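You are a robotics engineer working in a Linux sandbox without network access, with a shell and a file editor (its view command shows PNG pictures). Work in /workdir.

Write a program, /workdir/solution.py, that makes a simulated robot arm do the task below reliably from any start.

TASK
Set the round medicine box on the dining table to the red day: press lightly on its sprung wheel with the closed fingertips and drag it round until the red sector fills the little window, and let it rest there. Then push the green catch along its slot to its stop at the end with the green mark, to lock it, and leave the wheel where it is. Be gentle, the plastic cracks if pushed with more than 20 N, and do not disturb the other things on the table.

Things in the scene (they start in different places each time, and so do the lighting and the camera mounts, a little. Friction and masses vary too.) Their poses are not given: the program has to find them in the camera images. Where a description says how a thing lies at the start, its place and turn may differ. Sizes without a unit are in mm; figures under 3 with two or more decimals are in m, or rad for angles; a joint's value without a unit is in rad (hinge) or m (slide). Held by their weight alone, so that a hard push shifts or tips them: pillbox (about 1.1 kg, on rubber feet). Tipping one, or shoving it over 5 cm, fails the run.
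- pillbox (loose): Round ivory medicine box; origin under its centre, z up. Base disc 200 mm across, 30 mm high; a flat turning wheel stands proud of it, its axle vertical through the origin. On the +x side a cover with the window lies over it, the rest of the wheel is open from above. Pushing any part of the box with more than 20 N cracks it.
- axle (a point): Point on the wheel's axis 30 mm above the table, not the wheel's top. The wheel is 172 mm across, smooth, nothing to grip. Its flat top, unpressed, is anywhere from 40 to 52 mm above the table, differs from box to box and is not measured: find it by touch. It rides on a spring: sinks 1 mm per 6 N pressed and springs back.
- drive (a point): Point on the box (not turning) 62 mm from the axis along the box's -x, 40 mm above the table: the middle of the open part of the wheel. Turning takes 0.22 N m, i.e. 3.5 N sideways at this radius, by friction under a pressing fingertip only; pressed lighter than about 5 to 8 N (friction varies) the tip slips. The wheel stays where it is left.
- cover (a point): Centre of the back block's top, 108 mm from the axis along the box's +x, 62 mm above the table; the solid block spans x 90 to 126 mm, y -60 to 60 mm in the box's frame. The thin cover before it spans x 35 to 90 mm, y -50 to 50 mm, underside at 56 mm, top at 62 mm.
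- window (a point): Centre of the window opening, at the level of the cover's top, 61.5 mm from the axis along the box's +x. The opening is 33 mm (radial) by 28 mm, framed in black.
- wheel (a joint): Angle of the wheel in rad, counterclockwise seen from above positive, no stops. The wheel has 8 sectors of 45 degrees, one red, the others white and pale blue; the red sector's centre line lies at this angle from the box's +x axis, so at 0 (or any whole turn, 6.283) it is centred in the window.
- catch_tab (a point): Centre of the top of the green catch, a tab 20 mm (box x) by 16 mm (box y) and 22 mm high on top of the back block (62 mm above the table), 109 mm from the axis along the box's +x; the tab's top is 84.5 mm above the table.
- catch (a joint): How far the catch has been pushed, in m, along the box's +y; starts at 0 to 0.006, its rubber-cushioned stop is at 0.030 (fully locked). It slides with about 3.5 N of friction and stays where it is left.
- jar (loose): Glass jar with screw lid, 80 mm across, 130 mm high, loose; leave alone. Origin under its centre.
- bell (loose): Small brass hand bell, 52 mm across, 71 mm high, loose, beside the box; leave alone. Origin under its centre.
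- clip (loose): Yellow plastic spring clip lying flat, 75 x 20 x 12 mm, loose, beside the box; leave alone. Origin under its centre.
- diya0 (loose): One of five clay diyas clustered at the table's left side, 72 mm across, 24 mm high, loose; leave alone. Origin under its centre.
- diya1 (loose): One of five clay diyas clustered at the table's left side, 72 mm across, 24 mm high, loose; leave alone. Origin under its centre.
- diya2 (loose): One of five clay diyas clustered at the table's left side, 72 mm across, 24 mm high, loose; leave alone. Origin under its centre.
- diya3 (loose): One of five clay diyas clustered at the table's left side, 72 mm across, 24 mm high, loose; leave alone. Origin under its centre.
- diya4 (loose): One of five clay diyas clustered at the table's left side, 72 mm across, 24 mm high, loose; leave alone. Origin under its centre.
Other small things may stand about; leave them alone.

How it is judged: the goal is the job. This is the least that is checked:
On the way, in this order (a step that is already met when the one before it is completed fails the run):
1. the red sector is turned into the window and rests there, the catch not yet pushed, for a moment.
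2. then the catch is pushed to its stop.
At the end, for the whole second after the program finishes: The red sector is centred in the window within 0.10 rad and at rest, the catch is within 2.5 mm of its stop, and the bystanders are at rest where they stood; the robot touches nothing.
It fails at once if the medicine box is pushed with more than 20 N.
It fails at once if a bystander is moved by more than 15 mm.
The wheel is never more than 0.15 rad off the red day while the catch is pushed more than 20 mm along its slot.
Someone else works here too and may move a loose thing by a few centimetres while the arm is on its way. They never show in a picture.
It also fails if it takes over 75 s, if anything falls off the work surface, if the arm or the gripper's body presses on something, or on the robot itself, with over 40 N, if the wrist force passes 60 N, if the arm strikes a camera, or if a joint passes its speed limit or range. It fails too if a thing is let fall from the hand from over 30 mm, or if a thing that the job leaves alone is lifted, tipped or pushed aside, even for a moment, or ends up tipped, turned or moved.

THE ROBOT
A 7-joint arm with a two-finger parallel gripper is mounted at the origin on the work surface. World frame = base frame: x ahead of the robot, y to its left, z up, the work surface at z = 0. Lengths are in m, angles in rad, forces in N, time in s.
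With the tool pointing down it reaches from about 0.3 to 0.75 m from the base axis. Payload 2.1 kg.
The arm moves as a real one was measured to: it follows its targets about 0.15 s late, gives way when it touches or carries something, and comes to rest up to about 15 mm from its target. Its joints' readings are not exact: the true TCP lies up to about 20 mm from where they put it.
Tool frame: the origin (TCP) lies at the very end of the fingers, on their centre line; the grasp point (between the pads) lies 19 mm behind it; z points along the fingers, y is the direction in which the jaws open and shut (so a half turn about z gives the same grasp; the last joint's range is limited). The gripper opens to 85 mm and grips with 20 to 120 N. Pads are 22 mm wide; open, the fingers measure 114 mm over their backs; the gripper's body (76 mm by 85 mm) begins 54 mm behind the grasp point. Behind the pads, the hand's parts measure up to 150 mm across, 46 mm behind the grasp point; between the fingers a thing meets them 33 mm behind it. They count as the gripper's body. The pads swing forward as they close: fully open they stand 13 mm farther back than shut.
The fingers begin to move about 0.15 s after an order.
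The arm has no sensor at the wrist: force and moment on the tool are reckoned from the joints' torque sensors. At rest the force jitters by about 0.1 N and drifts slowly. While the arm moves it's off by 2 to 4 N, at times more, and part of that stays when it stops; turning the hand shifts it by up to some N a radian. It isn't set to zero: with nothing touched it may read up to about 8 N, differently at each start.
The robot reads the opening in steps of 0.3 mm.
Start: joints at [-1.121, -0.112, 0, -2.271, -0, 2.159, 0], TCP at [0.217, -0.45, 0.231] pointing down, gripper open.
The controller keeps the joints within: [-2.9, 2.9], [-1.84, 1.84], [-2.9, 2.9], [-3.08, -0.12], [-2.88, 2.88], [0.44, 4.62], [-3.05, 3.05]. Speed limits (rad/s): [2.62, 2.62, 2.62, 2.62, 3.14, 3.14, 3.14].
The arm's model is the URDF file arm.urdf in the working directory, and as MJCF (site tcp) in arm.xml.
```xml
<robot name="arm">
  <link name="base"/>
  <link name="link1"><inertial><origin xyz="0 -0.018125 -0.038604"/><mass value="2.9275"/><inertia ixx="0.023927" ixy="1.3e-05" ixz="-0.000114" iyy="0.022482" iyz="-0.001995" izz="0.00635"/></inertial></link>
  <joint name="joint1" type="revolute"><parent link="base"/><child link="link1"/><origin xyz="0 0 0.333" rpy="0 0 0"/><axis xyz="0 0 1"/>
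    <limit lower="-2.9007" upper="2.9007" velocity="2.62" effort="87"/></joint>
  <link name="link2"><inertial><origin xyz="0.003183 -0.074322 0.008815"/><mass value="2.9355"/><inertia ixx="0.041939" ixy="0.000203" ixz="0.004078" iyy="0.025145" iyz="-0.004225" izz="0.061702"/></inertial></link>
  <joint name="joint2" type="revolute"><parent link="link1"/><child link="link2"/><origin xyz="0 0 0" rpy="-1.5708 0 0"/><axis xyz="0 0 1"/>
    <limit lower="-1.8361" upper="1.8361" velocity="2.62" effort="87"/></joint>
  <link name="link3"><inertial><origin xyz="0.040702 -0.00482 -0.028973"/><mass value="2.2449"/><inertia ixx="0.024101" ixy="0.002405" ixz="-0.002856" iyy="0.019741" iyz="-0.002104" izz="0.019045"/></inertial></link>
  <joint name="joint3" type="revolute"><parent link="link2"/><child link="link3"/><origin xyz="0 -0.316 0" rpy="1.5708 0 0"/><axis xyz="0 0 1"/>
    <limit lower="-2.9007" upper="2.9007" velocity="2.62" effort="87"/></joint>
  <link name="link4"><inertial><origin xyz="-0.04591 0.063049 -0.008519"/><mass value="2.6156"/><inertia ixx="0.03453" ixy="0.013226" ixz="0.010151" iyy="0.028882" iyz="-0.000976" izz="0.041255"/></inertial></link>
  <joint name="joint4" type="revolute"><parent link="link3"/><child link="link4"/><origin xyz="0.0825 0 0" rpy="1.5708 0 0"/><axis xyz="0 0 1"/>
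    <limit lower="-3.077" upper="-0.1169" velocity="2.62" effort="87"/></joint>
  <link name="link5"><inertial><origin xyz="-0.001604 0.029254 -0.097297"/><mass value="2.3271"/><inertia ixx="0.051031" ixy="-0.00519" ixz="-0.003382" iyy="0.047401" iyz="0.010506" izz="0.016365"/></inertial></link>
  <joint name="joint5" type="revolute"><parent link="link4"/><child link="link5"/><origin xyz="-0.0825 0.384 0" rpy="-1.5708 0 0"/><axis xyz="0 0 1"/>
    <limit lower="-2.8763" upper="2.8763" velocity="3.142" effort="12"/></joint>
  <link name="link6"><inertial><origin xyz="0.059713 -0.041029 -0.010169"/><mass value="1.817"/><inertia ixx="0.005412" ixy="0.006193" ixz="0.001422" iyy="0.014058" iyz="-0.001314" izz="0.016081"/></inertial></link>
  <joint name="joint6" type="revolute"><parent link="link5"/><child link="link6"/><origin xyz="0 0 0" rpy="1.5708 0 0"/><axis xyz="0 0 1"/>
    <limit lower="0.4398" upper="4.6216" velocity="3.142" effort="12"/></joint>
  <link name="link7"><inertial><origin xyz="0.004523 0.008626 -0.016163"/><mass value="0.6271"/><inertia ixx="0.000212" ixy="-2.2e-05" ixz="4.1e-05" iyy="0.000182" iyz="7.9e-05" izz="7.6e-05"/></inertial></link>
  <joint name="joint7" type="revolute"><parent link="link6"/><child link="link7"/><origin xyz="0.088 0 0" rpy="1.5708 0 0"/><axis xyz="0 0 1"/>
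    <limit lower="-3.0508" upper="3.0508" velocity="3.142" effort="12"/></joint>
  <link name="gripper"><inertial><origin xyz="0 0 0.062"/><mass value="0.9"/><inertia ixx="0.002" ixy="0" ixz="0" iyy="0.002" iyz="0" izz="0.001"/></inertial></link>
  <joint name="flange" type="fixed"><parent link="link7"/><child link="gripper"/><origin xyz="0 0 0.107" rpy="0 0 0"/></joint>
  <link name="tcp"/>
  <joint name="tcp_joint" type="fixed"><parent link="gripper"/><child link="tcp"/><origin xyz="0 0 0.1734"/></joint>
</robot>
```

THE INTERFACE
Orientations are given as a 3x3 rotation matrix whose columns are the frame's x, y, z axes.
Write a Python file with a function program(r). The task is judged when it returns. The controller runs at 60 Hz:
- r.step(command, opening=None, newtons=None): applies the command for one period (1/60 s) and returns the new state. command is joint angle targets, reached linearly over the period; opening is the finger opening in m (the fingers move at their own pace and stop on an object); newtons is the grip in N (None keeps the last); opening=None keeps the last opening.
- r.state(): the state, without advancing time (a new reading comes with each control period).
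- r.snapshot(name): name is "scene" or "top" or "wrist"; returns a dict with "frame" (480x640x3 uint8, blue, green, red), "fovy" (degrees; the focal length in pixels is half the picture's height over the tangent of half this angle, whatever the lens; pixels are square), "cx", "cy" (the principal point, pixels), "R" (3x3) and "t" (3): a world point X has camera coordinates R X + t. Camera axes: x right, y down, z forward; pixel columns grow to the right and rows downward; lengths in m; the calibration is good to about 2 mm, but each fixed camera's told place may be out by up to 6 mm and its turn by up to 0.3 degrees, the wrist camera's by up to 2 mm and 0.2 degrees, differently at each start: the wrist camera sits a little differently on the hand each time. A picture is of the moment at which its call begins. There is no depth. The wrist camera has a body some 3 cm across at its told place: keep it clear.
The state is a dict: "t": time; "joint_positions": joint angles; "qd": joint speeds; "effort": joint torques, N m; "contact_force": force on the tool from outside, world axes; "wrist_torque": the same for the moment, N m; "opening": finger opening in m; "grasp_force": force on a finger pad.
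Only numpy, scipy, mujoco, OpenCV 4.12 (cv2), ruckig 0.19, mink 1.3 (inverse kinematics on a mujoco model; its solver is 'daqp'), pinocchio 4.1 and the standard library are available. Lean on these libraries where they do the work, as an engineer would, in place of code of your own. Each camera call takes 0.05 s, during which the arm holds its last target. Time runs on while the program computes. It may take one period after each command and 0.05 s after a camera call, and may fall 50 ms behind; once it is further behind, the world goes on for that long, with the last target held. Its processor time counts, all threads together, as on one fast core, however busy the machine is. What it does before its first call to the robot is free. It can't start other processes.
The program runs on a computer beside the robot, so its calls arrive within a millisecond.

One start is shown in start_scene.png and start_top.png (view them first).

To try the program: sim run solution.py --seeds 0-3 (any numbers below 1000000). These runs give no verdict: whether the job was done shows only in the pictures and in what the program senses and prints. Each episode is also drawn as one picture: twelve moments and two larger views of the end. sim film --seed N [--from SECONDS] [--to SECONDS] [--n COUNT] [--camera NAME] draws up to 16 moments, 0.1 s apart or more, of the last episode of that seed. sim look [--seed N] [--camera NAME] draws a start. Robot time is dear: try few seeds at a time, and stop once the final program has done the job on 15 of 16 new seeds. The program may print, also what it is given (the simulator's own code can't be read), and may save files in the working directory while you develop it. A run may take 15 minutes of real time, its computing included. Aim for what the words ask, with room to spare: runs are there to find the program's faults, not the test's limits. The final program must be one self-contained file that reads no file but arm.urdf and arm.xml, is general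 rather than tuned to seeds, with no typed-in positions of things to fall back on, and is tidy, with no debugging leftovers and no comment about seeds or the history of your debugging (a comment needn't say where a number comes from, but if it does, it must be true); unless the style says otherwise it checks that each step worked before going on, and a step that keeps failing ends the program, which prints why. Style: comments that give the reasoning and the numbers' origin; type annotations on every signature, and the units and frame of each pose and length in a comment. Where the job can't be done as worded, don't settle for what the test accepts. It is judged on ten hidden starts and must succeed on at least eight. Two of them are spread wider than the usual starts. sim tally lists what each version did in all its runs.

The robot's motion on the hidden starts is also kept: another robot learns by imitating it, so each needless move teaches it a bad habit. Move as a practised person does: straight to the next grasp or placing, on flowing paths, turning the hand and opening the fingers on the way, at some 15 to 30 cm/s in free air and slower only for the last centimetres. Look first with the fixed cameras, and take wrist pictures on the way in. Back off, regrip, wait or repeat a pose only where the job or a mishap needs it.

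View /workdir/start_scene.png

View /workdir/start_top.png

```bash
cd /workdir; ls -la; cat arm.xml; sim --help; nproc
```

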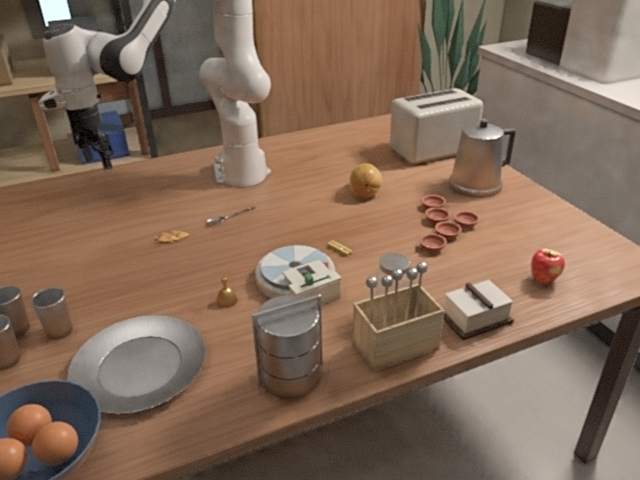

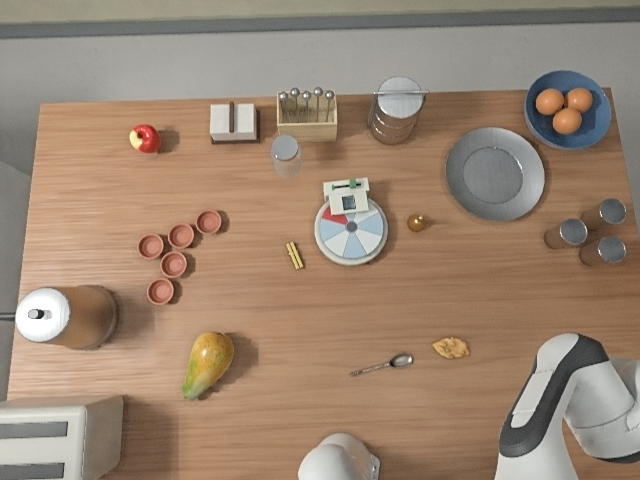

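```text
total 832
drwxr-xr-x  3 agent agent   4096 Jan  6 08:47 .
drwxr-xr-x 23 root  root    4096 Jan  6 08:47 ..
-rw-r--r--  1 agent agent   3548 Jan  1  1970 arm.urdf
-rw-r--r--  1 agent agent   2521 Jan  1  1970 arm.xml
drwxr-xr-x  2 agent agent   4096 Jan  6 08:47 pics
-rw-r--r--  1 agent agent 426481 Jan  1  1970 start_scene.png
-rw-r--r--  1 agent agent 398397 Jan  1  1970 start_top.png
<mujoco model="arm">
  <compiler angle="radian" eulerseq="XYZ"/>
  <worldbody>
    <body name="link1" pos="0 0 0.333" euler="0 0 0">
      <joint name="joint1" axis="0 0 1" range="-2.9007 2.9007" armature="0.135"/>
      <inertial pos="0 -0.018125 -0.038604" mass="2.9275" fullinertia="0.023927 0.022482 0.00635 1.3e-05 -0.000114 -0.001995"/>
      <body name="link2" pos="0 0 0" euler="-1.5708 0 0">
        <joint name="joint2" axis="0 0 1" range="-1.8361 1.8361" armature="0.271"/>
        <inertial pos="0.003183 -0.074322 0.008815" mass="2.9355" fullinertia="0.041939 0.025145 0.061702 0.000203 0.004078 -0.004225"/>
        <body name="link3" pos="0 -0.316 0" euler="1.5708 0 0">
          <joint name="joint3" axis="0 0 1" range="-2.9007 2.9007" armature="0.0984"/>
          <inertial pos="0.040702 -0.00482 -0.028973" mass="2.2449" fullinertia="0.024101 0.019741 0.019045 0.002405 -0.002856 -0.002104"/>
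          <body name="link4" pos="0.0825 0 0" euler="1.5708 0 0">
            <joint name="joint4" axis="0 0 1" range="-3.077 -0.1169" armature="0.0771"/>
            <inertial pos="-0.04591 0.063049 -0.008519" mass="2.6156" fullinertia="0.03453 0.028882 0.041255 0.013226 0.010151 -0.000976"/>
            <body name="link5" pos="-0.0825 0.384 0" euler="-1.5708 0 0">
              <joint name="joint5" axis="0 0 1" range="-2.8763 2.8763" armature="0.0378"/>
              <inertial pos="-0.001604 0.029254 -0.097297" mass="2.3271" fullinertia="0.051031 0.047401 0.016365 -0.00519 -0.003382 0.010506"/>
              <body name="link6" pos="0 0 0" euler="1.5708 0 0">
                <joint name="joint6" axis="0 0 1" range="0.4398 4.6216" armature="0.0402"/>
                <inertial pos="0.059713 -0.041029 -0.010169" mass="1.817" fullinertia="0.005412 0.014058 0.016081 0.006193 0.001422 -0.001314"/>
                <body name="link7" pos="0.088 0 0" euler="1.5708 0 0">
                  <joint name="joint7" axis="0 0 1" range="-3.0508 3.0508" armature="0.0228"/>
                  <inertial pos="0.004523 0.008626 -0.016163" mass="0.6271" fullinertia="0.000212 0.000182 7.6e-05 -2.2e-05 4.1e-05 7.9e-05"/>
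                  <body name="gripper" pos="0 0 0.107" euler="0 0 0">
                    <inertial pos="0 0 0.062" mass="0.9" diaginertia="0.002 0.002 0.001"/>
                    <site name="tcp" pos="0 0 0.1734"/>
                  </body>
                </body>
              </body>
            </body>
          </body>
        </body>
      </body>
    </body>
  </worldbody>
</mujoco>usage: sim [-h] {run,look,film,tally} ...

positional arguments:
  {run,look,film,tally}

options:
  -h, --help            show this help message and exit
4
```

```bash
cd /workdir; for c in run look film tally; do sim $c --help; done; ls pics; python -c "import cv2,mujoco,matplotlib;print(mujoco.__version__)"; sim tally
```

```bash
cd /workdir; python -c "
import cv2
a=cv2.imread('start_top.png')[160:290,290:420];b=cv2.imread('start_scene.png')[210:340,235:365]
cv2.imwrite('z.png',cv2.resize(cv2.hconcat([a,b]),None,fx=6,fy=6,interpolation=cv2.INTER_CUBIC))"
```

View /workdir/z.png

```text
usage: sim run [-h] [--seeds SEEDS] [--film] program

positional arguments:
  program

options:
  -h, --help     show this help message and exit
  --seeds SEEDS
  --film
usage: sim look [-h] [--seed SEED] [--camera CAMERA]

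options:
  -h, --help       show this help message and exit
  --seed SEED
  --camera CAMERA
usage: sim film [-h] [--seed SEED] [--from START] [--to STOP] [--n N]
                [--camera CAMERA]

options:
  -h, --help       show this help message and exit
  --seed SEED
  --from START
  --to STOP
  --n N
  --camera CAMERA
usage: sim tally [-h] [program]

positional arguments:
  program

options:
  -h, --help  show this help message and exit
no runs yet
Traceback (most recent call last):
  File "<string>", line 1, in <module>
    import cv2,mujoco,matplotlib;print(mujoco.__version__)
    ^^^^^^^^^^^^^^^^^^^^^^^^^^^^
ModuleNotFoundError: No module named 'matplotlib'
```

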